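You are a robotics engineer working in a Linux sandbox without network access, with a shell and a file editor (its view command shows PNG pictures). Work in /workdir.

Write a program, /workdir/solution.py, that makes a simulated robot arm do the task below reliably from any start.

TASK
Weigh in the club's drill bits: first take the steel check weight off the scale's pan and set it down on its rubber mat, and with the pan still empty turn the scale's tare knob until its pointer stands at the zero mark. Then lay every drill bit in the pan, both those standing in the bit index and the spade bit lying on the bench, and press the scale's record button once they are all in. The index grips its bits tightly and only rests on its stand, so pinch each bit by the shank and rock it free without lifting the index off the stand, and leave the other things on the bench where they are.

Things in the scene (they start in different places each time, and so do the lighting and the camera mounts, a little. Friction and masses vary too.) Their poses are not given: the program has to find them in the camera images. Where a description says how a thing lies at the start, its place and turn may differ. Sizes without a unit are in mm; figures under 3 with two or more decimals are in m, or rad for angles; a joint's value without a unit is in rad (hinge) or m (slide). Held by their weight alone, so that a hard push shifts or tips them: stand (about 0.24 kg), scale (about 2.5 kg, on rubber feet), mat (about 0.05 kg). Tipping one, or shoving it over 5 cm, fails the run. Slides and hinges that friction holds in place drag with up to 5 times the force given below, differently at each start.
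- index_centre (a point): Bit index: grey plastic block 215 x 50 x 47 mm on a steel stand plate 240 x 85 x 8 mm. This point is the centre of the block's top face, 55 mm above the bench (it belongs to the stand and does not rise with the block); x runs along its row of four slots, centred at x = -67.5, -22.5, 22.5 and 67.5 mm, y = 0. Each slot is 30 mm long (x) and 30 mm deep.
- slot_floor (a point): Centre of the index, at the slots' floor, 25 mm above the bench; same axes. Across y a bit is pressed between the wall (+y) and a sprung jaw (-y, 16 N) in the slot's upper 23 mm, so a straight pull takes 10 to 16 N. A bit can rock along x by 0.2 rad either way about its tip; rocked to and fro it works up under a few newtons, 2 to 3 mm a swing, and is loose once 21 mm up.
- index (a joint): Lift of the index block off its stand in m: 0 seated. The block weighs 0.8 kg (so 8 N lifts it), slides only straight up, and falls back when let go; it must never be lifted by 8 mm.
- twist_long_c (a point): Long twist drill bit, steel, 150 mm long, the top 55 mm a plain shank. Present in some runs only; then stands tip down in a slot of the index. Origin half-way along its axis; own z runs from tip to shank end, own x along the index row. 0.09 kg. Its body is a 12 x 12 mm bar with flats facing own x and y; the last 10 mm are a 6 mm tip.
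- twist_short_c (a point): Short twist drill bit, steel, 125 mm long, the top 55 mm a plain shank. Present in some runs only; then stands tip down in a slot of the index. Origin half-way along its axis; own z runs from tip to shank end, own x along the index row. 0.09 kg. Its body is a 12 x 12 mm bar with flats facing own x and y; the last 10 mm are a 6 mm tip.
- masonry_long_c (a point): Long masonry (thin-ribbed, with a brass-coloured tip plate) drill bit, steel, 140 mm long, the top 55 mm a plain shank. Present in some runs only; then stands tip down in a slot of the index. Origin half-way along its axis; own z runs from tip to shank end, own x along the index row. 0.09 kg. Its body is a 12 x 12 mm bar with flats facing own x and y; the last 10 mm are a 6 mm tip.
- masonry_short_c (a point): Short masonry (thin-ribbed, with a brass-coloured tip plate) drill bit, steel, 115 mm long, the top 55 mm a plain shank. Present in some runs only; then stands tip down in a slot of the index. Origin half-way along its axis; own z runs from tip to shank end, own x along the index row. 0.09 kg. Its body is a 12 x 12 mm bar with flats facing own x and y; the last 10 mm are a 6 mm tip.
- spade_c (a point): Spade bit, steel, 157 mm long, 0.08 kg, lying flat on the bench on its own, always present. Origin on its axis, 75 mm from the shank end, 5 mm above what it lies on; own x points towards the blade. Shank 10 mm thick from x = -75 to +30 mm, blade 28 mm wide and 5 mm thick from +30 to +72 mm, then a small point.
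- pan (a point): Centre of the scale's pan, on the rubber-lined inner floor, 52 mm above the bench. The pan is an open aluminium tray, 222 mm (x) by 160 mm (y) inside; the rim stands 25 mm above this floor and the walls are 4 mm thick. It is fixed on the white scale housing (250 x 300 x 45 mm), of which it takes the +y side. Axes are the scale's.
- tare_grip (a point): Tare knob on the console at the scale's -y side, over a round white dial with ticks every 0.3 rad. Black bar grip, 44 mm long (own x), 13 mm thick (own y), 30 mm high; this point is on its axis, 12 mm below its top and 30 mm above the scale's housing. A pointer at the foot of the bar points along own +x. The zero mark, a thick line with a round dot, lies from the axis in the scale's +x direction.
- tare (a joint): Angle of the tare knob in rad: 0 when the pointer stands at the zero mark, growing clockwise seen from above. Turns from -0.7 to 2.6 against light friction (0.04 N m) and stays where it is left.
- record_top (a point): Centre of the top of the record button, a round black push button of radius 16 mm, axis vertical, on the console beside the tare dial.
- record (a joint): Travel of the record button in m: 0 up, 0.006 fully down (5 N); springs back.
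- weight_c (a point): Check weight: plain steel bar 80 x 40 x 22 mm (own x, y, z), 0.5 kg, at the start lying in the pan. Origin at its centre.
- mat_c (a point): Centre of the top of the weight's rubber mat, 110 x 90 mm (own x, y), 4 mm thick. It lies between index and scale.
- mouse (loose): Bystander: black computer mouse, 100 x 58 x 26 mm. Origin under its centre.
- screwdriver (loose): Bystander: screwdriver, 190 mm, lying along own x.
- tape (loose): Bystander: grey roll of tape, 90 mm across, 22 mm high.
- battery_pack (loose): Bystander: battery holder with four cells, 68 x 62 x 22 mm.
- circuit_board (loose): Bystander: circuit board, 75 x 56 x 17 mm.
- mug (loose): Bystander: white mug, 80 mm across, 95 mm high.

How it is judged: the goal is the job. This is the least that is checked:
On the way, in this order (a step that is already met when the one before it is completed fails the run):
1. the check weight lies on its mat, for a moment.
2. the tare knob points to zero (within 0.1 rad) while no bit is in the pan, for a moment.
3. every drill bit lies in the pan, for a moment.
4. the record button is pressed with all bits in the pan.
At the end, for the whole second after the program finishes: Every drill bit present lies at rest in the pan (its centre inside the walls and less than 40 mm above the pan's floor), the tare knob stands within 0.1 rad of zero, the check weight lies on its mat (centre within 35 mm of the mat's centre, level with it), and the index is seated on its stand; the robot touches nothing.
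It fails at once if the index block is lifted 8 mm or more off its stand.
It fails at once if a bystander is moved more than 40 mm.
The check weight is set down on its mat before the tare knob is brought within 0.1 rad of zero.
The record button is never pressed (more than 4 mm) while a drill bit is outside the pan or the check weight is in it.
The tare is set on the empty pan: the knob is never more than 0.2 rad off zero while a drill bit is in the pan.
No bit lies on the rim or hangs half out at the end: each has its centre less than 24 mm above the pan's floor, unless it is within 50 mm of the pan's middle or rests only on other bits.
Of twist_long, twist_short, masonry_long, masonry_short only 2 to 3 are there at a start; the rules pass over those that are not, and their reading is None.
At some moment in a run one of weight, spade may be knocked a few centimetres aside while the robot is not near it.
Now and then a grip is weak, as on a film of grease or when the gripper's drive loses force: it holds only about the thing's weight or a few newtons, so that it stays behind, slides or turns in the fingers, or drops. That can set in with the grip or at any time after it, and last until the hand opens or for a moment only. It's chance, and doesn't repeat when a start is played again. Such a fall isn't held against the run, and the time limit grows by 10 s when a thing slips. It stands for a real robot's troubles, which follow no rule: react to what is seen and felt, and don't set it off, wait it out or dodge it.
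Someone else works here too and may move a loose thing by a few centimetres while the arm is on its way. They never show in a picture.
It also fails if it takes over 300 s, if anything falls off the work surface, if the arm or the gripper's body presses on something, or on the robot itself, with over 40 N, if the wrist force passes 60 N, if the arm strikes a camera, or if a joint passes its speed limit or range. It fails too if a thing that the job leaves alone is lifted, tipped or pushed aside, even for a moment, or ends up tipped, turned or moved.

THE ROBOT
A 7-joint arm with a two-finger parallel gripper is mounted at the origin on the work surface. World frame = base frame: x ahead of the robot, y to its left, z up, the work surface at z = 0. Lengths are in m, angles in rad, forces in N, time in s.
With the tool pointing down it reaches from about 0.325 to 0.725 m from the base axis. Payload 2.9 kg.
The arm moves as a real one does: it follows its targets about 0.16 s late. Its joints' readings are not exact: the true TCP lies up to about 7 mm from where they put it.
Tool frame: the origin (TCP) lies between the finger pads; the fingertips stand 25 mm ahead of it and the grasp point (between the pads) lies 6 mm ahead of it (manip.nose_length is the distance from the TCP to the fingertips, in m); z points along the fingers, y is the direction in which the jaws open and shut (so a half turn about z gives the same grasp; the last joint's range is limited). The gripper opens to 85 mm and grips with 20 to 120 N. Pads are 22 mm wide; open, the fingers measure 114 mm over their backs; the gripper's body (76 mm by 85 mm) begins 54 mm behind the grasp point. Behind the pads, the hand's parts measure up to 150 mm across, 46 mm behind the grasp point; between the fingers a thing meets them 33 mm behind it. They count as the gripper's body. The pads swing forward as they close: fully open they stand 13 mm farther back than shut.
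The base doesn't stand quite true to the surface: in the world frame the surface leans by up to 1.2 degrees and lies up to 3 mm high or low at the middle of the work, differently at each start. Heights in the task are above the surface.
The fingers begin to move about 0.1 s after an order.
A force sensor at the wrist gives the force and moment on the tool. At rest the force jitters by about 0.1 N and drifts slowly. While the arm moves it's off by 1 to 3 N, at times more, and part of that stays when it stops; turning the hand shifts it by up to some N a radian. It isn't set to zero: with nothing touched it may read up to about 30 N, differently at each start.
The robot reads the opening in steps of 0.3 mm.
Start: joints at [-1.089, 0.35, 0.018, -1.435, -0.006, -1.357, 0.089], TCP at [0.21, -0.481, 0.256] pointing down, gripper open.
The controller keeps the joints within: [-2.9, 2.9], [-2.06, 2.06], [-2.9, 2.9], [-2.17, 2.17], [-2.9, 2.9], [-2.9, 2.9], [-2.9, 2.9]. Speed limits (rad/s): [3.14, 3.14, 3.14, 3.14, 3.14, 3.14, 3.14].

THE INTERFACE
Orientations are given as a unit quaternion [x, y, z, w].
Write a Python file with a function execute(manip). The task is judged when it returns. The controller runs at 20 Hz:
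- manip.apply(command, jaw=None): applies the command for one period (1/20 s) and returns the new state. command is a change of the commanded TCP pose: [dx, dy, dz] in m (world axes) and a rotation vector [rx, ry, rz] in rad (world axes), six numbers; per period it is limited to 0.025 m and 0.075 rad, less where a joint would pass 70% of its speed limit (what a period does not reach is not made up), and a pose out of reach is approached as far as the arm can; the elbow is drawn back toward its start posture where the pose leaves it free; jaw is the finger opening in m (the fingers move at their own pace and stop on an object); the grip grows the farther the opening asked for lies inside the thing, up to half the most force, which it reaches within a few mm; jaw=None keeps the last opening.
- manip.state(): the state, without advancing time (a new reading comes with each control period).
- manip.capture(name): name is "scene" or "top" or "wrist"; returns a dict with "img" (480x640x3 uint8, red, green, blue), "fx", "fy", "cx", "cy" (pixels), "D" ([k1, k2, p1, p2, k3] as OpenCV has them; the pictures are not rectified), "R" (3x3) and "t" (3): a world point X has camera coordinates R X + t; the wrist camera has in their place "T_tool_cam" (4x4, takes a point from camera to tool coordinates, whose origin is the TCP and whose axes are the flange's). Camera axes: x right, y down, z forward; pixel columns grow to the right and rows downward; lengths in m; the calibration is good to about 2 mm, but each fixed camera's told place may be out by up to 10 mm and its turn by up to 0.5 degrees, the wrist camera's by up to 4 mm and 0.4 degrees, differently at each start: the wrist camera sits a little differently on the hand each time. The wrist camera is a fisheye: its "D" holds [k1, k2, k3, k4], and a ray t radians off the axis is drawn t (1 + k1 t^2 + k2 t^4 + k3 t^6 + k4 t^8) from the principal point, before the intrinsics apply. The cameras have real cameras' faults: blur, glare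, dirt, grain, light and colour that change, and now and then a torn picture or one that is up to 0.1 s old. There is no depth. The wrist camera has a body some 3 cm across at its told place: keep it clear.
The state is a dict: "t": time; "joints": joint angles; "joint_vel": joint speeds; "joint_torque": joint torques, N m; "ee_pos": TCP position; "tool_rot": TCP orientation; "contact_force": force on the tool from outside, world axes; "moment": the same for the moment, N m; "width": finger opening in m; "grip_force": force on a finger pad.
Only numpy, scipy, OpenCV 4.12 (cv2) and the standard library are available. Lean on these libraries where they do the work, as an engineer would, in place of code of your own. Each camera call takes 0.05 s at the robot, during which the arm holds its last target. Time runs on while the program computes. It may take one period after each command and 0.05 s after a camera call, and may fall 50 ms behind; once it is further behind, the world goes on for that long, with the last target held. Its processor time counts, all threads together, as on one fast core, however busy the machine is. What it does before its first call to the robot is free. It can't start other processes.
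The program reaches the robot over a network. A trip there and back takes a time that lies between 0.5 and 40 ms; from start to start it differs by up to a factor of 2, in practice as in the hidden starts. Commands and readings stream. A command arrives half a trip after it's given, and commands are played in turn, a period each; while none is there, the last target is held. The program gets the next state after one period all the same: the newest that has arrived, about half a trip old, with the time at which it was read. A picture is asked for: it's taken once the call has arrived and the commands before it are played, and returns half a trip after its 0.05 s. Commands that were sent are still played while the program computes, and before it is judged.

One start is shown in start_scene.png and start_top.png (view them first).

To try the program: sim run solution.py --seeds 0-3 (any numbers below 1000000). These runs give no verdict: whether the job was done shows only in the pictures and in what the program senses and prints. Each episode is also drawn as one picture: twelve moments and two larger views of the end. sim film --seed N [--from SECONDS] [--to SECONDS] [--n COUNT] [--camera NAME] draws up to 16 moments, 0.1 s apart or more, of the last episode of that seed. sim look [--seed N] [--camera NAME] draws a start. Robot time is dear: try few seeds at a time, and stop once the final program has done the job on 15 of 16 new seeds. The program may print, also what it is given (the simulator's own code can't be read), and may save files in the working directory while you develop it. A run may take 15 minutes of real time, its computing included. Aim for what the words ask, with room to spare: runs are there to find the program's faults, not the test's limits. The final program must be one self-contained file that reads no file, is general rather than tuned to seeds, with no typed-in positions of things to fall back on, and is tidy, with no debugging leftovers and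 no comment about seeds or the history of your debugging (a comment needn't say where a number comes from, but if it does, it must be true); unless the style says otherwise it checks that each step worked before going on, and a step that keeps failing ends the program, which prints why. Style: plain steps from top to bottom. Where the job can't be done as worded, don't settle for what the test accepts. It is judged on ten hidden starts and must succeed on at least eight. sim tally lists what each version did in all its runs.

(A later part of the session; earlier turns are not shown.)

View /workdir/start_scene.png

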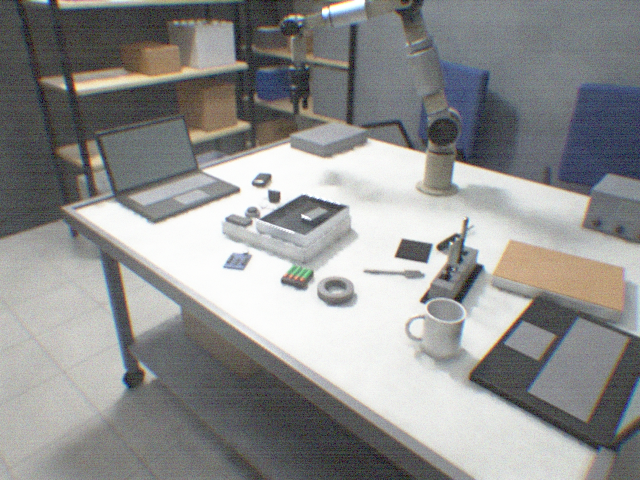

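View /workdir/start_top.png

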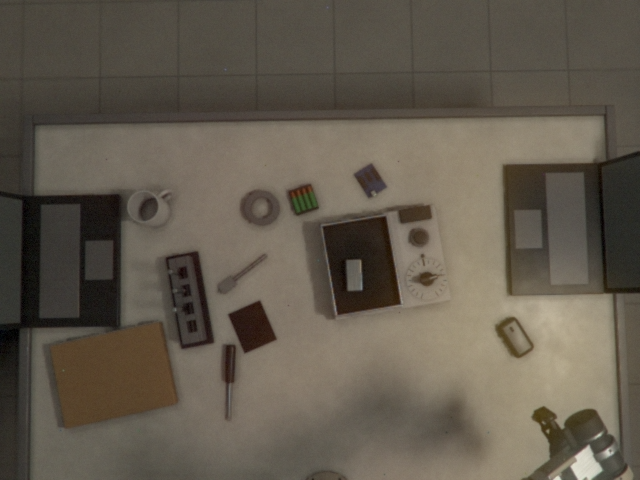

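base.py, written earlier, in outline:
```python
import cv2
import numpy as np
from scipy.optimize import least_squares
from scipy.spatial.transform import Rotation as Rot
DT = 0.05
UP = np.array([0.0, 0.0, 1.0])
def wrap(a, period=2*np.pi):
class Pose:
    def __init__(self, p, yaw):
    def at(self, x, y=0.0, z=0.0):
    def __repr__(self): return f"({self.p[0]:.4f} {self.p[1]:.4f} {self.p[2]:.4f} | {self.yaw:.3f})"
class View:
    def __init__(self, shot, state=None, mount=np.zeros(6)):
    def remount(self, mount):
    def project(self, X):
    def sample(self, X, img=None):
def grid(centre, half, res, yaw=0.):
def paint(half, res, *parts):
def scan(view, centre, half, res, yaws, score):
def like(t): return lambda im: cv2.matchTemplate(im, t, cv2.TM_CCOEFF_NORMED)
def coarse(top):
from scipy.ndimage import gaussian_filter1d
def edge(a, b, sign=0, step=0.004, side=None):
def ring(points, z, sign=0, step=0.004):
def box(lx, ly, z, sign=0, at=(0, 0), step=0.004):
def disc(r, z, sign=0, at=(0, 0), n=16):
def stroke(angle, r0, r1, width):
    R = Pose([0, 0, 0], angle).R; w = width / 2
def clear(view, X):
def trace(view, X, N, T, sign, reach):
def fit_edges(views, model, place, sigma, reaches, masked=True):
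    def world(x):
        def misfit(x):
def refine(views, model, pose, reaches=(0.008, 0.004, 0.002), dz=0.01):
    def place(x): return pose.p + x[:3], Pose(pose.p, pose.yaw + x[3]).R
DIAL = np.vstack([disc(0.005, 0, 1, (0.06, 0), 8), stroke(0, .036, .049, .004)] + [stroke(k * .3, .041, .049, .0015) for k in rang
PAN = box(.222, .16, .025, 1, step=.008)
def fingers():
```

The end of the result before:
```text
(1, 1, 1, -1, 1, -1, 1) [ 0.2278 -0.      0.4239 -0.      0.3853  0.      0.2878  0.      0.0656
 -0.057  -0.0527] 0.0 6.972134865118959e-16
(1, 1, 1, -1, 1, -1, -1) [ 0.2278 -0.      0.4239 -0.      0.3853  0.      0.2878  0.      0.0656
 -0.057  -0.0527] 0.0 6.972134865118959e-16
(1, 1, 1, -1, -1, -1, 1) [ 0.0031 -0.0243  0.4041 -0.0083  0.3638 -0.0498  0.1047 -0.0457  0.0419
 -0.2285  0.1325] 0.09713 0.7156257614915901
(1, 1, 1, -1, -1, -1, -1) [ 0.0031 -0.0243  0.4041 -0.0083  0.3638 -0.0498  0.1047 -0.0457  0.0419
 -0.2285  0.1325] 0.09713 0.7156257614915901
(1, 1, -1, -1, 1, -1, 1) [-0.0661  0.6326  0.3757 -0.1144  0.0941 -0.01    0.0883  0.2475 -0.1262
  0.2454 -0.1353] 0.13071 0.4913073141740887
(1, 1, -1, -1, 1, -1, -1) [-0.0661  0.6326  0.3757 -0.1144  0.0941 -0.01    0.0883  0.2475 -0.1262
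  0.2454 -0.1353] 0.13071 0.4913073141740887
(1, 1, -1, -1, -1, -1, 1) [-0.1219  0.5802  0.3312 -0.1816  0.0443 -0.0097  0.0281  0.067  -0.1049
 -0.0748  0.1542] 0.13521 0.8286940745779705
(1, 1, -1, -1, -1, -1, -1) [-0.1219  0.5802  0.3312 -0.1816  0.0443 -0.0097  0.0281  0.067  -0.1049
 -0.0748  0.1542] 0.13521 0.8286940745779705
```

```bash
cd /workdir; cat >> base.py <<'E'

SPADE = ring(np.array([[-.075,-.005],[.03,-.005],[.03,-.014],[.072,-.014],[.072,.014],[.03,.014],[.03,.005],[-.075,.005]]),0,step=.002)
WEIGHT = box(.08,.04,0,step=.002)
def outline(model, res, margin=0.012):
    half = np.round((abs(model[:, :2]).max(0) + margin) / res).astype(int)
    kernel = np.zeros(2 * half[::-1] + 1, np.float32)
    u, v = (np.round(model[:, :2] / res).astype(int) + half).T
    np.add.at(kernel, (v, u), (abs(model[:, 3]) - abs(model[:, 4])) / len(model))
    def score(im):
        im = cv2.GaussianBlur(im, (0, 0), 0.7)
        gx, gy = cv2.Sobel(im, -1, 1, 0) / 8, cv2.Sobel(im, -1, 0, 1) / 8
        return cv2.matchTemplate((gx * gx - gy * gy) / (gx * gx + gy * gy + 0.025 ** 2), kernel, cv2.TM_CCORR)
    return score
E
cat > t6.py <<'E'
from base import *
import pickle,time,glob
o=pickle.load(open('d/p0.pkl','rb'));c=o[0];ims=[]
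def draw(v,im,M,p,col):
    for u in v.project(M[:,:3]@p.R.T+p.p): cv2.circle(im,tuple(np.round(u).astype(int)),0,col,-1)
for f in sorted(glob.glob('pics/top_*'))+['pics/look_1.png']:
    if f.endswith('_2.png'): continue
    im=cv2.imread(f);c['img']=im[...,::-1].copy();v=View(c)
    (_,pan),(_,idx),(_,mat)=coarse(v);t=time.time()
    m=(pan.p+idx.p)/2;m[2]=.005;m[0]=.52
    s,p=scan(v,m,.32,.002,np.arange(0,6.28,.06),outline(SPADE,.002))
    s2,p2=scan(v,pan.p,.13,.002,np.arange(0,3.14,.06),outline(WEIGHT,.002))
    print(f,round(s,2),p,round(s2,2),p2,time.time()-t)
    draw(v,im,SPADE,p,(0,0,255));draw(v,im,WEIGHT,p2,(0,255,0));ims.append(im[140:420,130:490])
cv2.imwrite('m.png',np.vstack([np.hstack(ims[i*4:i*4+4]) for i in range(4)]))
for f in sorted(glob.glob('d/p*_*.pkl')):
    V=load(f)
    for k in (0,5,6):
        print(f,k,scan(V[k],np.array([.52,.1,.005]),.32,.002,np.arange(0,6.28,.06),outline(SPADE,.002)))
E
python3 t6.py
```

View /workdir/m.png

```text
pics/top_10.png 0.71 (0.5125 0.2732 0.0050 | 3.360) 0.9 (0.4699 -0.1198 0.0700 | 0.180) 0.18869829177856445
pics/top_11.png 0.73 (0.5319 0.2383 0.0050 | 3.120) 0.89 (0.6001 -0.1783 0.0700 | 2.820) 0.18895363807678223
pics/top_12.png 0.61 (0.5680 0.2319 0.0050 | 0.000) 0.88 (0.4676 -0.2498 0.0700 | 0.420) 0.20052361488342285
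pics/top_13.png 0.67 (0.6161 0.2588 0.0050 | 6.060) 0.9 (0.5449 -0.0646 0.0700 | 0.300) 0.21381783485412598
pics/top_14.png 0.69 (0.3497 0.0516 0.0050 | 6.000) 0.88 (0.5038 -0.1015 0.0700 | 3.060) 0.197617769241333
pics/top_15.png 0.68 (0.3853 0.2224 0.0050 | 3.120) 0.89 (0.5949 -0.1210 0.0700 | 0.180) 0.2148294448852539
pics/top_16.png 0.66 (0.5189 0.2244 0.0050 | 6.120) 0.9 (0.5031 -0.2288 0.0700 | 0.360) 0.21088671684265137
pics/top_17.png 0.68 (0.5404 0.2635 0.0050 | 0.180) 0.89 (0.5367 -0.0586 0.0700 | 0.300) 0.19244098663330078
pics/top_3.png 0.68 (0.5844 0.1559 0.0050 | 5.760) 0.89 (0.6071 -0.1765 0.0700 | 2.760) 0.2175130844116211
pics/top_4.png 0.7 (0.5634 0.2577 0.0050 | 3.180) 0.9 (0.5037 -0.1247 0.0700 | 0.360) 0.1984424591064453
pics/top_5.png 0.67 (0.5139 0.2601 0.0050 | 0.120) 0.9 (0.6312 -0.1285 0.0700 | 0.120) 0.1977396011352539
pics/top_6.png 0.67 (0.3721 0.0248 0.0050 | 6.120) 0.89 (0.5009 -0.1931 0.0700 | 0.300) 0.22048616409301758
pics/top_7.png 0.71 (0.6395 0.2963 0.0050 | 0.060) 0.89 (0.6157 -0.2000 0.0700 | 2.760) 0.194685697555542
pics/top_8.png 0.69 (0.5751 0.2983 0.0050 | 0.300) 0.9 (0.6004 -0.1418 0.0700 | 0.300) 0.21636676788330078
pics/top_9.png 0.65 (0.6162 0.2496 0.0050 | 2.940) 0.89 (0.5770 -0.1377 0.0700 | 3.060) 0.23129487037658691
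pics/look_1.png 0.69 (0.7164 0.0470 0.0050 | 1.380) 0.9 (0.4985 -0.0887 0.0700 | 0.420) 0.2517068386077881
d/p1_5076.pkl 0 (0.6030309200286865, (0.5540 0.2560 0.0050 | 0.000))
d/p1_5076.pkl 5 (0.7175229787826538, (0.4939 0.1076 0.0050 | 5.700))
d/p1_5076.pkl 6 (0.7045121192932129, (0.5806 0.0657 0.0050 | 1.740))
d/p2_5729.pkl 0 (0.7182701826095581, (0.4906 0.2390 0.0050 | 3.180))
d/p2_5729.pkl 5 (0.7018650770187378, (0.5066 0.2416 0.0050 | 3.180))
d/p2_5729.pkl 6 (0.761788010597229, (0.4826 0.0814 0.0050 | 1.740))
d/p3_4816.pkl 0 (0.715266227722168, (0.5265 0.2874 0.0050 | 3.300))
d/p3_4816.pkl 5 (0.7384318709373474, (0.3641 0.1225 0.0050 | 6.000))
d/p3_4816.pkl 6 (0.7122263312339783, (0.4557 0.0985 0.0050 | 1.500))
d/p4_5803.pkl 0 (0.6808170080184937, (0.5208 0.2938 0.0050 | 2.940))
d/p4_5803.pkl 5 (0.7546581625938416, (0.4815 0.1757 0.0050 | 1.440))
d/p4_5803.pkl 6 (0.6712766885757446, (0.5200 0.2898 0.0050 | 2.940))
d/p5_5394.pkl 0 (0.6638621091842651, (0.3446 0.0698 0.0050 | 6.000))
d/p5_5394.pkl 5 (0.766460657119751, (0.3980 0.1725 0.0050 | 1.740))
d/p5_5394.pkl 6 (0.7024072408676147, (0.6705 0.2714 0.0050 | 6.180))
d/p6_5714.pkl 0 (0.6635620594024658, (0.3472 0.2215 0.0050 | 3.180))
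d/p6_5714.pkl 5 (0.8169921636581421, (0.6472 0.1988 0.0050 | 1.740))
d/p6_5714.pkl 6 (0.8098828792572021, (0.6491 0.1992 0.0050 | 1.740))
```

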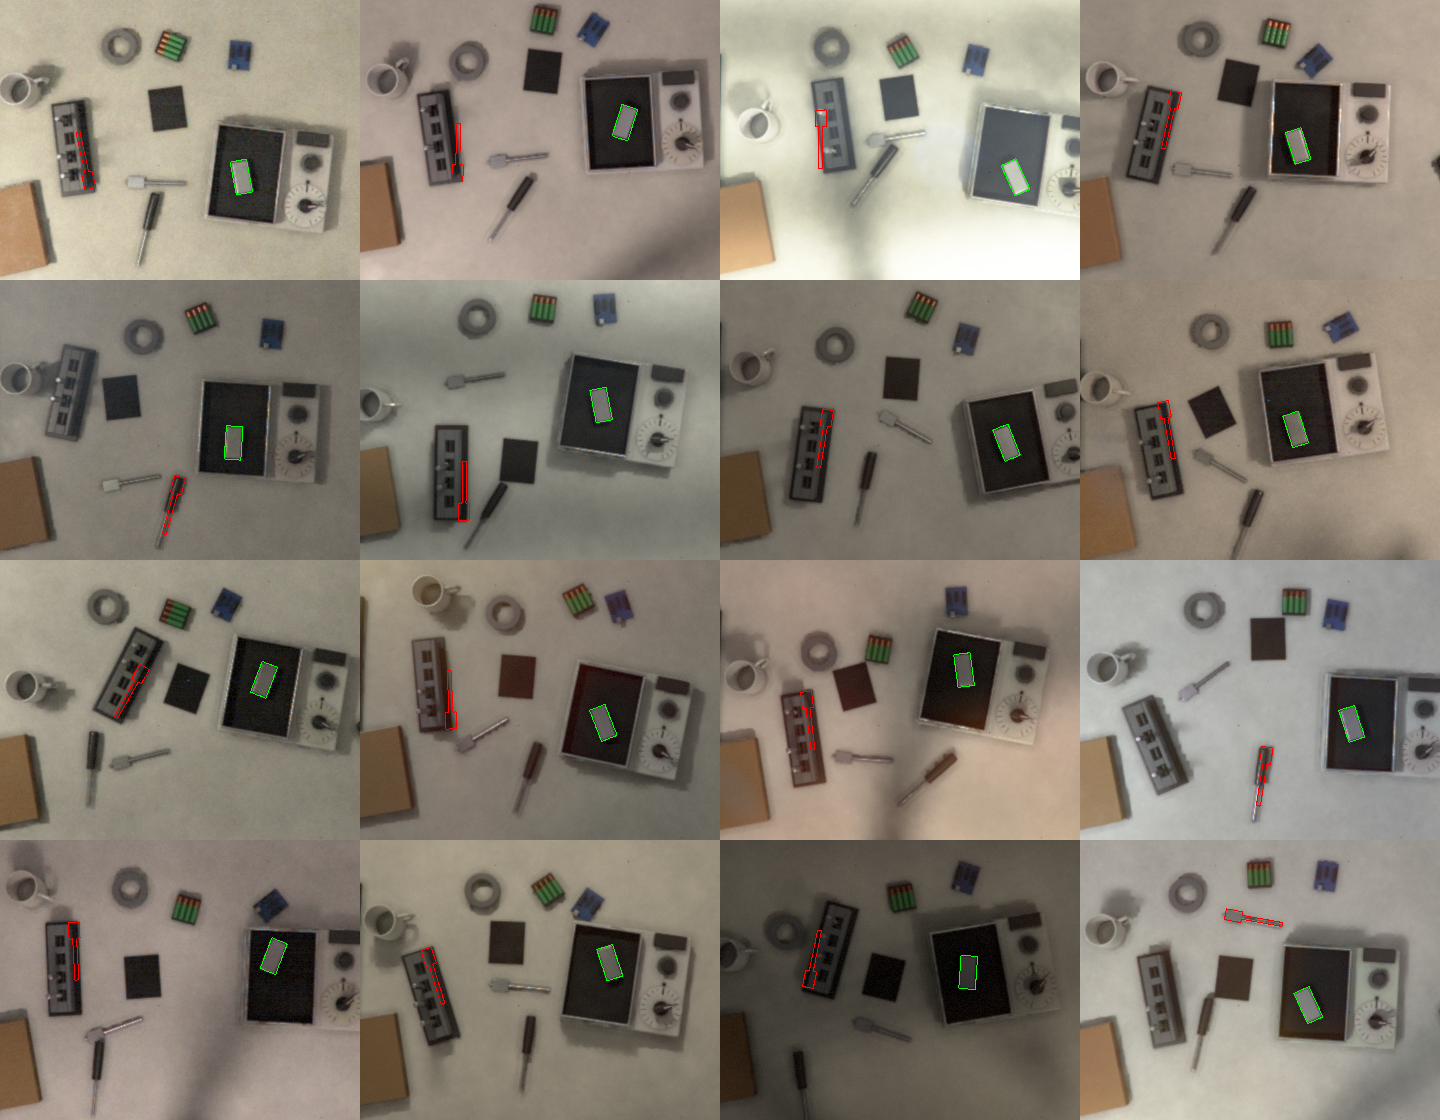

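```bash
cd /workdir; cat >> base.py <<'E'

def outline(model, res, soft=0.025):
    half = np.round((abs(model[:, :2]).max(0) + 0.022) / res).astype(int)
    kernel = np.zeros(2 * half[::-1] + 1, np.float32)
    cells = np.round(model[:, :2] / res).astype(np.int32) + half.astype(np.int32)
    along = abs(model[:, 3]) - abs(model[:, 4])
    weight = np.where(along > 0, 2.0, 1.0)
    np.add.at(kernel, (cells[:, 1], cells[:, 0]), along * weight / weight.sum())
    away = cv2.distanceTransform(cv2.fillPoly(np.ones(kernel.shape, np.uint8), [cells], 0), cv2.DIST_L2, 5) * res
    halo = ((away > 0.007) & (away < 0.02)).astype(np.float32)
    halo /= halo.sum()
    def score(im):
        im = cv2.GaussianBlur(im, (0, 0), 0.7)
        gx, gy = (cv2.Sobel(im, -1, 1, 0) / 8) ** 2, (cv2.Sobel(im, -1, 0, 1) / 8) ** 2
        return (cv2.matchTemplate((gx - gy) / (gx + gy + soft ** 2), kernel, cv2.TM_CCORR)
                - cv2.matchTemplate((gx + gy) / (gx + gy + (1.5*soft) ** 2), halo, cv2.TM_CCORR))
    return score
E
python3 t6.py
```

View /workdir/m.png

```text
pics/top_10.png 0.37 (0.6144 0.1036 0.0050 | 3.240) 0.54 (0.4699 -0.1198 0.0700 | 0.180) 0.42379021644592285
pics/top_11.png 0.39 (0.7214 0.0682 0.0050 | 3.000) 0.63 (0.6011 -0.1793 0.0700 | 2.760) 0.4549727439880371
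pics/top_12.png 0.41 (0.6520 -0.0131 0.0050 | 3.240) 0.76 (0.4694 -0.2490 0.0700 | 0.420) 0.36040735244750977
pics/top_13.png 0.37 (0.6970 0.1334 0.0050 | 2.880) 0.61 (0.5449 -0.0646 0.0700 | 0.300) 0.36408042907714844
pics/top_14.png 0.47 (0.4109 0.1563 0.0050 | 1.740) 0.58 (0.5058 -0.1017 0.0700 | 3.060) 0.3676474094390869
pics/top_15.png 0.37 (0.4337 0.0424 0.0050 | 3.060) 0.66 (0.5926 -0.1194 0.0700 | 0.180) 0.3773517608642578
pics/top_16.png 0.43 (0.5358 0.0161 0.0050 | 1.020) 0.61 (0.5031 -0.2288 0.0700 | 0.360) 0.33129239082336426
pics/top_17.png 0.35 (0.5838 0.2014 0.0050 | 0.480) 0.51 (0.5367 -0.0586 0.0700 | 0.300) 0.4106912612915039
pics/top_3.png 0.36 (0.5554 -0.0217 0.0050 | 2.820) 0.5 (0.6071 -0.1765 0.0700 | 2.760) 0.4299173355102539
pics/top_4.png 0.46 (0.4740 0.1725 0.0050 | 2.100) 0.62 (0.5037 -0.1247 0.0700 | 0.360) 0.39530515670776367
pics/top_5.png 0.37 (0.4192 0.1247 0.0050 | 1.500) 0.61 (0.6312 -0.1285 0.0700 | 0.120) 0.4426705837249756
pics/top_6.png 0.42 (0.6112 0.1714 0.0050 | 2.220) 0.64 (0.5009 -0.1931 0.0700 | 0.300) 0.3789060115814209
pics/top_7.png 0.37 (0.4463 0.2005 0.0050 | 1.920) 0.31 (0.6138 -0.1993 0.0700 | 2.760) 0.3911623954772949
pics/top_8.png 0.44 (0.5393 0.0841 0.0050 | 1.440) 0.63 (0.5998 -0.1399 0.0700 | 0.300) 0.35831117630004883
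pics/top_9.png 0.32 (0.6002 0.1107 0.0050 | 6.060) 0.45 (0.5772 -0.1357 0.0700 | 3.060) 0.38974785804748535
pics/look_1.png 0.49 (0.7164 0.0470 0.0050 | 1.380) 0.65 (0.5003 -0.0879 0.0700 | 0.420) 0.3833897113800049
d/p1_5076.pkl 0 (0.39544615149497986, (0.6719 0.1032 0.0050 | 0.180))
d/p1_5076.pkl 5 (0.34229350090026855, (0.5741 0.0657 0.0050 | 1.680))
d/p1_5076.pkl 6 (0.48768317699432373, (0.5806 0.0657 0.0050 | 1.740))
d/p2_5729.pkl 0 (0.3998723030090332, (0.6811 -0.0155 0.0050 | 3.060))
d/p2_5729.pkl 5 (0.43110164999961853, (0.4842 0.0837 0.0050 | 1.740))
d/p2_5729.pkl 6 (0.5516922473907471, (0.4826 0.0814 0.0050 | 1.740))
d/p3_4816.pkl 0 (0.37261223793029785, (0.6253 0.1124 0.0050 | 3.240))
d/p3_4816.pkl 5 (0.4251500368118286, (0.4580 0.1024 0.0050 | 1.500))
d/p3_4816.pkl 6 (0.40075257420539856, (0.4557 0.0985 0.0050 | 1.500))
d/p4_5803.pkl 0 (0.36600279808044434, (0.6916 0.1405 0.0050 | 2.940))
d/p4_5803.pkl 5 (0.5358675718307495, (0.4815 0.1757 0.0050 | 1.440))
d/p4_5803.pkl 6 (0.4152640998363495, (0.4818 0.1776 0.0050 | 1.440))
d/p5_5394.pkl 0 (0.43611764907836914, (0.4076 0.1762 0.0050 | 1.740))
d/p5_5394.pkl 5 (0.5996790528297424, (0.3980 0.1725 0.0050 | 1.740))
d/p5_5394.pkl 6 (0.38143858313560486, (0.5715 0.2096 0.0050 | 3.240))
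d/p6_5714.pkl 0 (0.3613998591899872, (0.3987 0.0426 0.0050 | 3.120))
d/p6_5714.pkl 5 (0.5203068256378174, (0.6472 0.1988 0.0050 | 1.740))
d/p6_5714.pkl 6 (0.4635862708091736, (0.6491 0.1992 0.0050 | 1.740))
```

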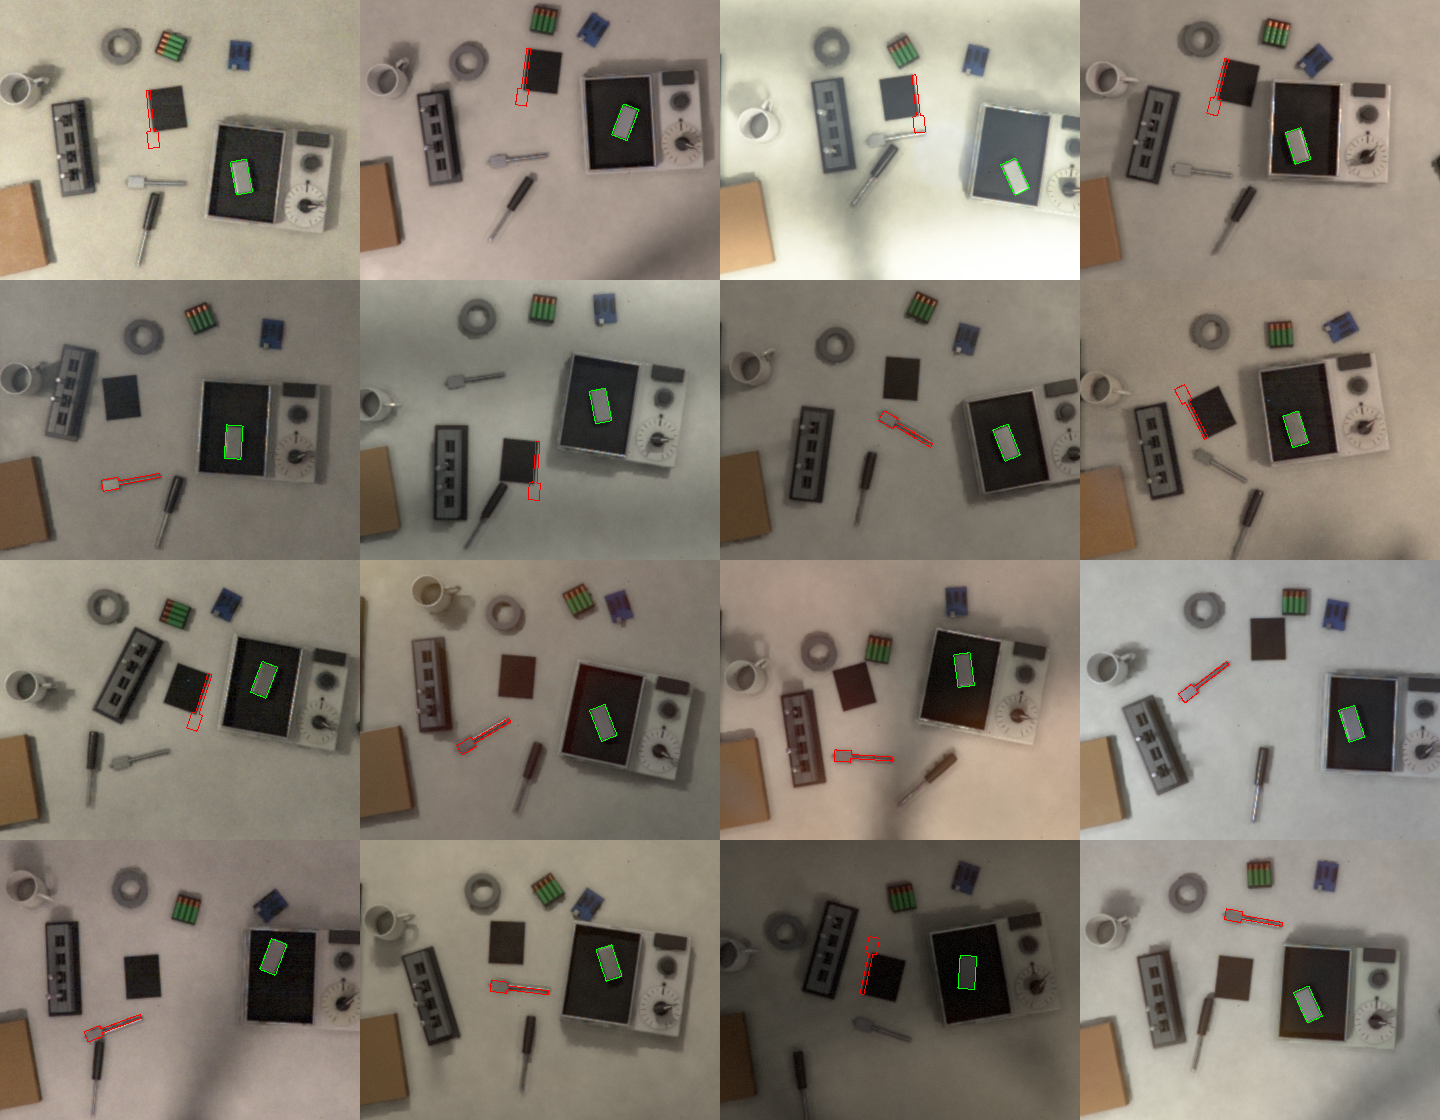

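```bash
cd /workdir; cat >> base.py <<'E'

def scan2(flat, centre, res, yaws, template):
    n = len(flat) // 2
    best=[]
    for yaw in yaws:
        turned = cv2.warpAffine(flat, cv2.getRotationMatrix2D((n, n), np.degrees(yaw), 1), flat.shape)
        s = cv2.matchTemplate(turned, template, cv2.TM_CCORR)
        _, top, _, (u, v) = cv2.minMaxLoc(s)
        best.append((top, Pose(Pose(centre, yaw).at((u - s.shape[1] // 2) * res, (v - s.shape[0] // 2) * res), yaw)))
    return sorted(best, key=lambda b: -b[0])
def thin(flat,res):
    back = cv2.medianBlur((flat * 45).astype(np.uint8), int(0.035 / res) * 2 + 1).astype(np.float32) / 45 + .011
    d = flat - back
    e = cv2.GaussianBlur(d * d, (0, 0), 0.0015 / res)
    black = cv2.morphologyEx((d < -0.6).astype(np.uint8), cv2.MORPH_OPEN, np.ones((round(.014/res),)*2))
    black=cv2.dilate(black,np.ones((3,3)))
    return e / (e + 0.1 ** 2) * (1-black)
def sil(res,*parts):
    body=1-paint((.1,.034),res,*[(0,x,0,l,w) for x,l,w in parts])
    halo=paint((.1,.034),res,*[(0,x,0,l+.01,w+.01) for x,l,w in parts])*(1-paint((.1,.034),res,*[(0,x,0,l+.04,w+.036) for x,l,w in parts]))
    return body/body.sum()-halo/halo.sum()
E
cat > t6.py <<'E'
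from base import *
import pickle,time,glob
o=pickle.load(open('d/p0.pkl','rb'));c=o[0];ims=[]
T=sil(.002,(-.0225,.105,.01),(.051,.042,.028))
def run(v):
    m=np.array([.53,.08,.005]);F=thin(v.sample(grid(m,.36,.002)),.002)
    r=scan2(F,m,.002,np.arange(0,6.28,.06),T);s,p=r[0]
    s2=[a for a,b in r if np.linalg.norm(b.p-p.p)>.07][:1];s3=[a for a,b in r if abs(wrap(b.yaw-p.yaw))>2][:1]
    ims.append((F[:360,:360]*255).astype('u1'))
    return round(s,2),p,np.round(s2,2),np.round(s3,2)
for f in sorted(glob.glob('pics/top_*'))+['pics/look_1.png']:
    if f.endswith('_2.png'): continue
    im=cv2.imread(f);c['img']=im[...,::-1].copy();v=View(c)
    print(f,run(v))
for f in sorted(glob.glob('d/p*_*.pkl')):
    V=load(f)
    for k in (5,6):
        print(f,k,run(V[k]))
cv2.imwrite('m.png',np.vstack([np.hstack(ims[i*5:i*5+5]) for i in (0,2,4)]))
E
python3 t6.py
```

View /workdir/m.png

```text
pics/top_10.png (0.72, (0.3148 0.1165 0.0050 | 6.060), array([0.67]), array([0.67]))
pics/top_11.png (0.72, (0.5174 0.0847 0.0050 | 1.680), array([0.67]), array([0.59]))
pics/top_12.png (0.57, (0.4649 -0.2447 0.0050 | 3.540), array([0.57]), array([0.57]))
pics/top_13.png (0.58, (0.6217 0.2554 0.0050 | 6.120), array([0.57]), array([0.56]))
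pics/top_14.png (0.73, (0.3329 0.3681 0.0050 | 3.360), array([0.72]), array([0.72]))
pics/top_15.png (0.74, (0.6666 0.1946 0.0050 | 1.740), array([0.62]), array([0.61]))
pics/top_16.png (0.6, (0.4236 0.2265 0.0050 | 3.000), array([0.59]), array([0.59]))
pics/top_17.png (0.75, (0.4465 0.1313 0.0050 | 1.020), array([0.73]), array([0.58]))
pics/top_3.png (0.74, (0.4167 0.1254 0.0050 | 1.800), array([0.62]), array([0.6]))
pics/top_4.png (0.72, (0.3398 0.3575 0.0050 | 3.300), array([0.69]), array([0.69]))
pics/top_5.png (0.69, (0.4185 0.1200 0.0050 | 1.500), array([0.65]), array([0.65]))
pics/top_6.png (0.75, (0.6135 0.1685 0.0050 | 2.220), array([0.69]), array([0.69]))
pics/top_7.png (0.58, (0.4484 0.1957 0.0050 | 4.920), array([0.51]), array([0.57]))
pics/top_8.png (0.71, (0.5404 0.0827 0.0050 | 1.440), array([0.62]), array([0.57]))
pics/top_9.png (0.7, (0.4345 0.0771 0.0050 | 1.260), array([0.68]), array([0.55]))
pics/look_1.png (0.76, (0.7153 0.0483 0.0050 | 1.380), array([0.67]), array([0.59]))
d/p1_5076.pkl 5 (0.7, (0.4572 0.1396 0.0050 | 5.640), array([0.6]), array([0.54]))
d/p1_5076.pkl 6 (0.63, (0.5638 0.1858 0.0050 | 3.240), array([0.61]), array([0.61]))
d/p2_5729.pkl 5 (0.82, (0.3433 0.1046 0.0050 | 5.760), array([0.76]), array([0.76]))
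d/p2_5729.pkl 6 (0.79, (0.3284 0.1108 0.0050 | 5.760), array([0.79]), array([0.79]))
d/p3_4816.pkl 5 (0.75, (0.3154 0.1299 0.0050 | 6.000), array([0.63]), array([0.55]))
d/p3_4816.pkl 6 (0.7, (0.4614 0.1029 0.0050 | 1.500), array([0.64]), array([0.58]))
d/p4_5803.pkl 5 (0.62, (0.6777 -0.2610 0.0050 | 6.180), array([0.56]), array([0.61]))
d/p4_5803.pkl 6 (0.62, (0.6642 -0.2684 0.0050 | 3.000), array([0.59]), array([0.61]))
d/p5_5394.pkl 5 (0.75, (0.2926 0.0803 0.0050 | 6.000), array([0.59]), array([0.59]))
d/p5_5394.pkl 6 (0.78, (0.3995 0.1728 0.0050 | 1.800), array([0.59]), array([0.59]))
d/p6_5714.pkl 5 (0.75, (0.6413 0.2005 0.0050 | 1.740), array([0.58]), array([0.64]))
d/p6_5714.pkl 6 (0.74, (0.6413 0.2005 0.0050 | 1.740), array([0.69]), array([0.67]))
```

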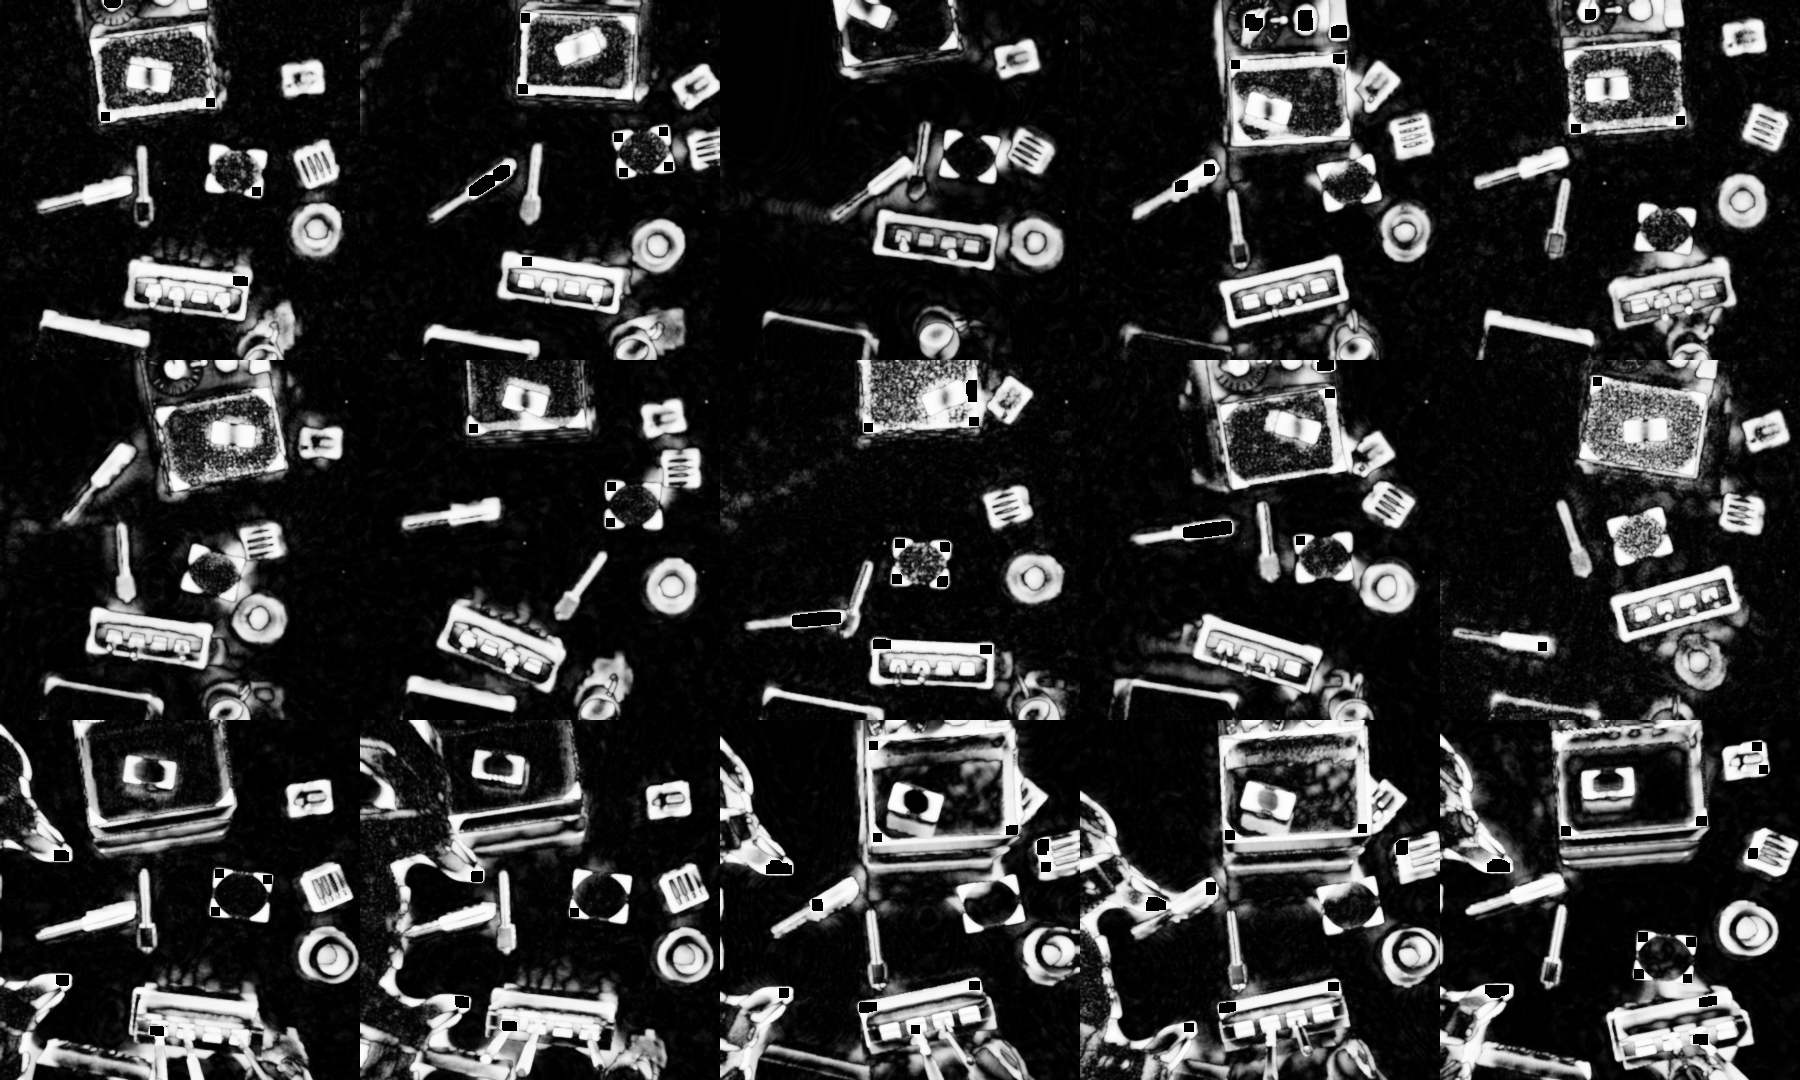

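```bash
cd /workdir; cat >> base.py <<'E'

def search(view, centre, half, model, yaws, res=0.002, dark=1.0, keep=4):
    size = np.round((abs(model[:, :2]).max(0) + 0.022) / res).astype(np.int32)
    cells = np.round(model[:, :2] / res).astype(np.int32) + size
    rim = np.zeros(2 * size[::-1] + 1, np.float32)
    along = abs(model[:, 3]) - abs(model[:, 4])
    np.add.at(rim, (cells[:, 1], cells[:, 0]), along / len(model))
    away = cv2.distanceTransform(cv2.fillPoly(np.ones(rim.shape, np.uint8), [cells], 0), cv2.DIST_L2, 5) * res
    body, halo = (np.float32(m / m.sum()) for m in (away == 0, (away > 0.006) & (away < 0.02)))
    flat = view.sample(grid(centre, half, res))
    back = cv2.medianBlur((flat * 45).round().astype(np.uint8), int(0.05 / res) * 2 + 1).astype(np.float32) / 45
    e = cv2.GaussianBlur((flat - back) ** 2, (0, 0), 0.0015 / res)
    black = np.clip((np.percentile(flat, 60) - cv2.blur(flat, (5, 5)) - 0.35) / 0.3, 0, 1) * dark
    layers = np.dstack([cv2.GaussianBlur(flat, (0, 0), 0.6), e / (e + 0.01), black]).astype(np.float32)
    n = len(flat) // 2; found = []
    for yaw in yaws:
        im, odd, black = cv2.split(cv2.warpAffine(layers, cv2.getRotationMatrix2D((n, n), np.degrees(yaw), 1), flat.shape, borderMode=cv2.BORDER_REPLICATE))
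        gx, gy = (cv2.Sobel(im, -1, 1, 0) / 8) ** 2, (cv2.Sobel(im, -1, 0, 1) / 8) ** 2
        s = sum(cv2.matchTemplate(a, k, cv2.TM_CCORR) for a, k in (((gx - gy) / (gx + gy + 0.025 ** 2), rim), (odd, .5*(body - halo)), (-black, body)))
        _, top, _, (u, v) = cv2.minMaxLoc(s)
        found.append((top, Pose(Pose(centre, yaw).at((u - s.shape[1] // 2) * res, (v - s.shape[0] // 2) * res), yaw)))
    best = []
    for s, p in sorted(found, key=lambda b: -b[0]):
        if all(np.linalg.norm(p.p - q.p) > 0.03 or abs(wrap(p.yaw - q.yaw)) > 0.5 for _, q in best): best.append((s, p))
    return best[:keep]
E
cat > t6.py <<'E'
from base import *
import pickle,time,glob
o=pickle.load(open('d/p0.pkl','rb'));c=o[0];ims=[]
def run(v):
    m=np.array([.53,.08,.005]);t=time.time()
    r=search(v,m,.33,SPADE,np.arange(0,6.28,.06));t=time.time()-t
    return r[0][1],[(round(s,2),round(float(refine([v],SPADE,p,(.005,.003,.002),.005)[1]),2)) for s,p in r],round(t,2)
for f in sorted(glob.glob('pics/top_*'))+['pics/look_1.png']:
    if f.endswith('_2.png'): continue
    im=cv2.imread(f);c['img']=im[...,::-1].copy();v=View(c)
    print(f,run(v))
for f in sorted(glob.glob('d/p*_*.pkl')):
    V=load(f)
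    for k in (5,6):
        print(f,k,run(V[k]))
o=pickle.load(open('d/p0.pkl','rb'))
for c in o[7:10]: print(run(View(c,c['state'])))
E
python3 t6.py
```

```text
pics/top_10.png ((0.4601 0.0908 0.0050 | 1.560), [(0.76, 0.84), (0.7, 0.76), (0.65, 0.65), (0.57, 0.79)], 0.54)
pics/top_11.png ((0.5196 0.0829 0.0050 | 1.680), [(0.91, 0.8), (0.7, 0.66), (0.57, 0.59), (0.56, 0.73)], 0.57)
pics/top_12.png ((0.3291 0.3605 0.0050 | 3.180), [(0.62, 0.51), (0.57, 0.73), (0.55, 0.62), (0.53, 0.43)], 0.58)
pics/top_13.png ((0.4800 0.1753 0.0050 | 1.440), [(0.78, 0.88), (0.68, 0.65), (0.65, 0.77), (0.6, 0.61)], 0.52)
pics/top_14.png ((0.4117 0.1551 0.0050 | 1.740), [(0.88, 0.97), (0.67, 0.77), (0.63, 0.66), (0.59, 0.57)], 0.54)
pics/top_15.png ((0.6709 0.1934 0.0050 | 1.740), [(0.91, 0.97), (0.74, 0.57), (0.65, 0.73), (0.6, 0.55)], 0.51)
pics/top_16.png ((0.5352 0.0158 0.0050 | 1.020), [(0.91, 0.85), (0.72, 0.65), (0.6, 0.58), (0.59, 0.65)], 0.51)
pics/top_17.png ((0.4448 0.1323 0.0050 | 1.020), [(0.87, 0.94), (0.61, 0.51), (0.6, 0.67), (0.59, 0.68)], 0.53)
pics/top_3.png ((0.4139 0.1289 0.0050 | 1.800), [(0.89, 0.92), (0.71, 0.71), (0.64, 0.66), (0.57, 0.51)], 0.52)
pics/top_4.png ((0.4727 0.1739 0.0050 | 2.100), [(1.02, 0.9), (0.74, 0.74), (0.73, 0.65), (0.66, 0.73)], 0.54)
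pics/top_5.png ((0.4187 0.1220 0.0050 | 1.500), [(0.91, 0.84), (0.64, 0.65), (0.63, 0.63), (0.6, 0.61)], 0.52)
pics/top_6.png ((0.6147 0.1669 0.0050 | 2.220), [(0.92, 0.97), (0.69, 0.77), (0.61, 0.51), (0.6, 0.49)], 0.49)
pics/top_7.png ((0.4471 0.1967 0.0050 | 1.920), [(1.0, 0.91), (0.72, 0.66), (0.54, 0.73), (0.5, 0.62)], 0.49)
pics/top_8.png ((0.5402 0.0807 0.0050 | 1.440), [(0.99, 0.86), (0.7, 0.6), (0.63, 0.64), (0.48, 0.64)], 0.57)
pics/top_9.png ((0.4326 0.0777 0.0050 | 1.260), [(0.87, 0.86), (0.6, 0.6), (0.53, 0.72), (0.46, 0.39)], 0.57)
pics/look_1.png ((0.7169 0.0459 0.0050 | 1.380), [(1.04, 0.91), (0.72, 0.67), (0.65, 0.72), (0.62, 0.62)], 0.57)
d/p1_5076.pkl 5 ((0.5790 0.0661 0.0050 | 1.740), [(0.78, 0.94), (0.59, 0.64), (0.59, 0.69), (0.54, 0.63)], 0.58)
d/p1_5076.pkl 6 ((0.5794 0.0641 0.0050 | 1.740), [(0.93, 0.83), (0.72, 0.6), (0.66, 0.63), (0.65, 0.62)], 0.53)
d/p2_5729.pkl 5 ((0.4905 0.0854 0.0050 | 1.740), [(1.0, 0.79), (0.66, 0.5), (0.65, 0.64), (0.56, 0.69)], 0.54)
d/p2_5729.pkl 6 ((0.4830 0.0821 0.0050 | 1.740), [(1.08, 0.99), (0.74, 0.59), (0.67, 0.49), (0.66, 0.49)], 0.52)
d/p3_4816.pkl 5 ((0.4622 0.1027 0.0050 | 1.560), [(0.87, 0.94), (0.69, 0.71), (0.64, 0.72), (0.63, 0.57)], 0.53)
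d/p3_4816.pkl 6 ((0.4562 0.1028 0.0050 | 1.560), [(1.02, 0.96), (0.74, 0.69), (0.74, 0.53), (0.67, 0.79)], 0.54)
d/p4_5803.pkl 5 ((0.4820 0.1751 0.0050 | 1.440), [(0.96, 0.72), (0.75, 0.59), (0.65, 0.66), (0.65, 0.8)], 0.5)
d/p4_5803.pkl 6 ((0.4763 0.1778 0.0050 | 1.440), [(0.91, 0.81), (0.71, 0.69), (0.66, 0.7), (0.63, 0.61)], 0.53)
d/p5_5394.pkl 5 ((0.4027 0.1719 0.0050 | 1.740), [(1.03, 0.95), (0.72, 0.67), (0.66, 0.64), (0.62, 0.61)], 0.55)
d/p5_5394.pkl 6 ((0.4019 0.1713 0.0050 | 1.800), [(1.02, 0.99), (0.59, 0.82), (0.59, 0.51), (0.58, 0.25)], 0.56)
d/p6_5714.pkl 5 ((0.6476 0.1995 0.0050 | 1.740), [(1.09, 0.99), (0.71, 0.63), (0.67, 0.68), (0.66, 0.61)], 0.55)
d/p6_5714.pkl 6 ((0.6499 0.1979 0.0050 | 1.740), [(1.05, 0.99), (0.77, 0.79), (0.76, 0.61), (0.72, 0.64)], 0.54)
((0.3422 0.1076 0.0050 | 6.000), [(0.7, 0.81), (0.64, 0.76), (0.63, 0.77), (0.63, 0.64)], 0.54)
((0.4233 0.0735 0.0050 | 1.500), [(1.02, 0.84), (0.75, 0.68), (0.74, 0.71), (0.72, 0.71)], 0.51)
((0.4315 0.0770 0.0050 | 1.500), [(0.99, 0.93), (0.72, 0.58), (0.67, 0.58), (0.65, 0.43)], 0.54)
```

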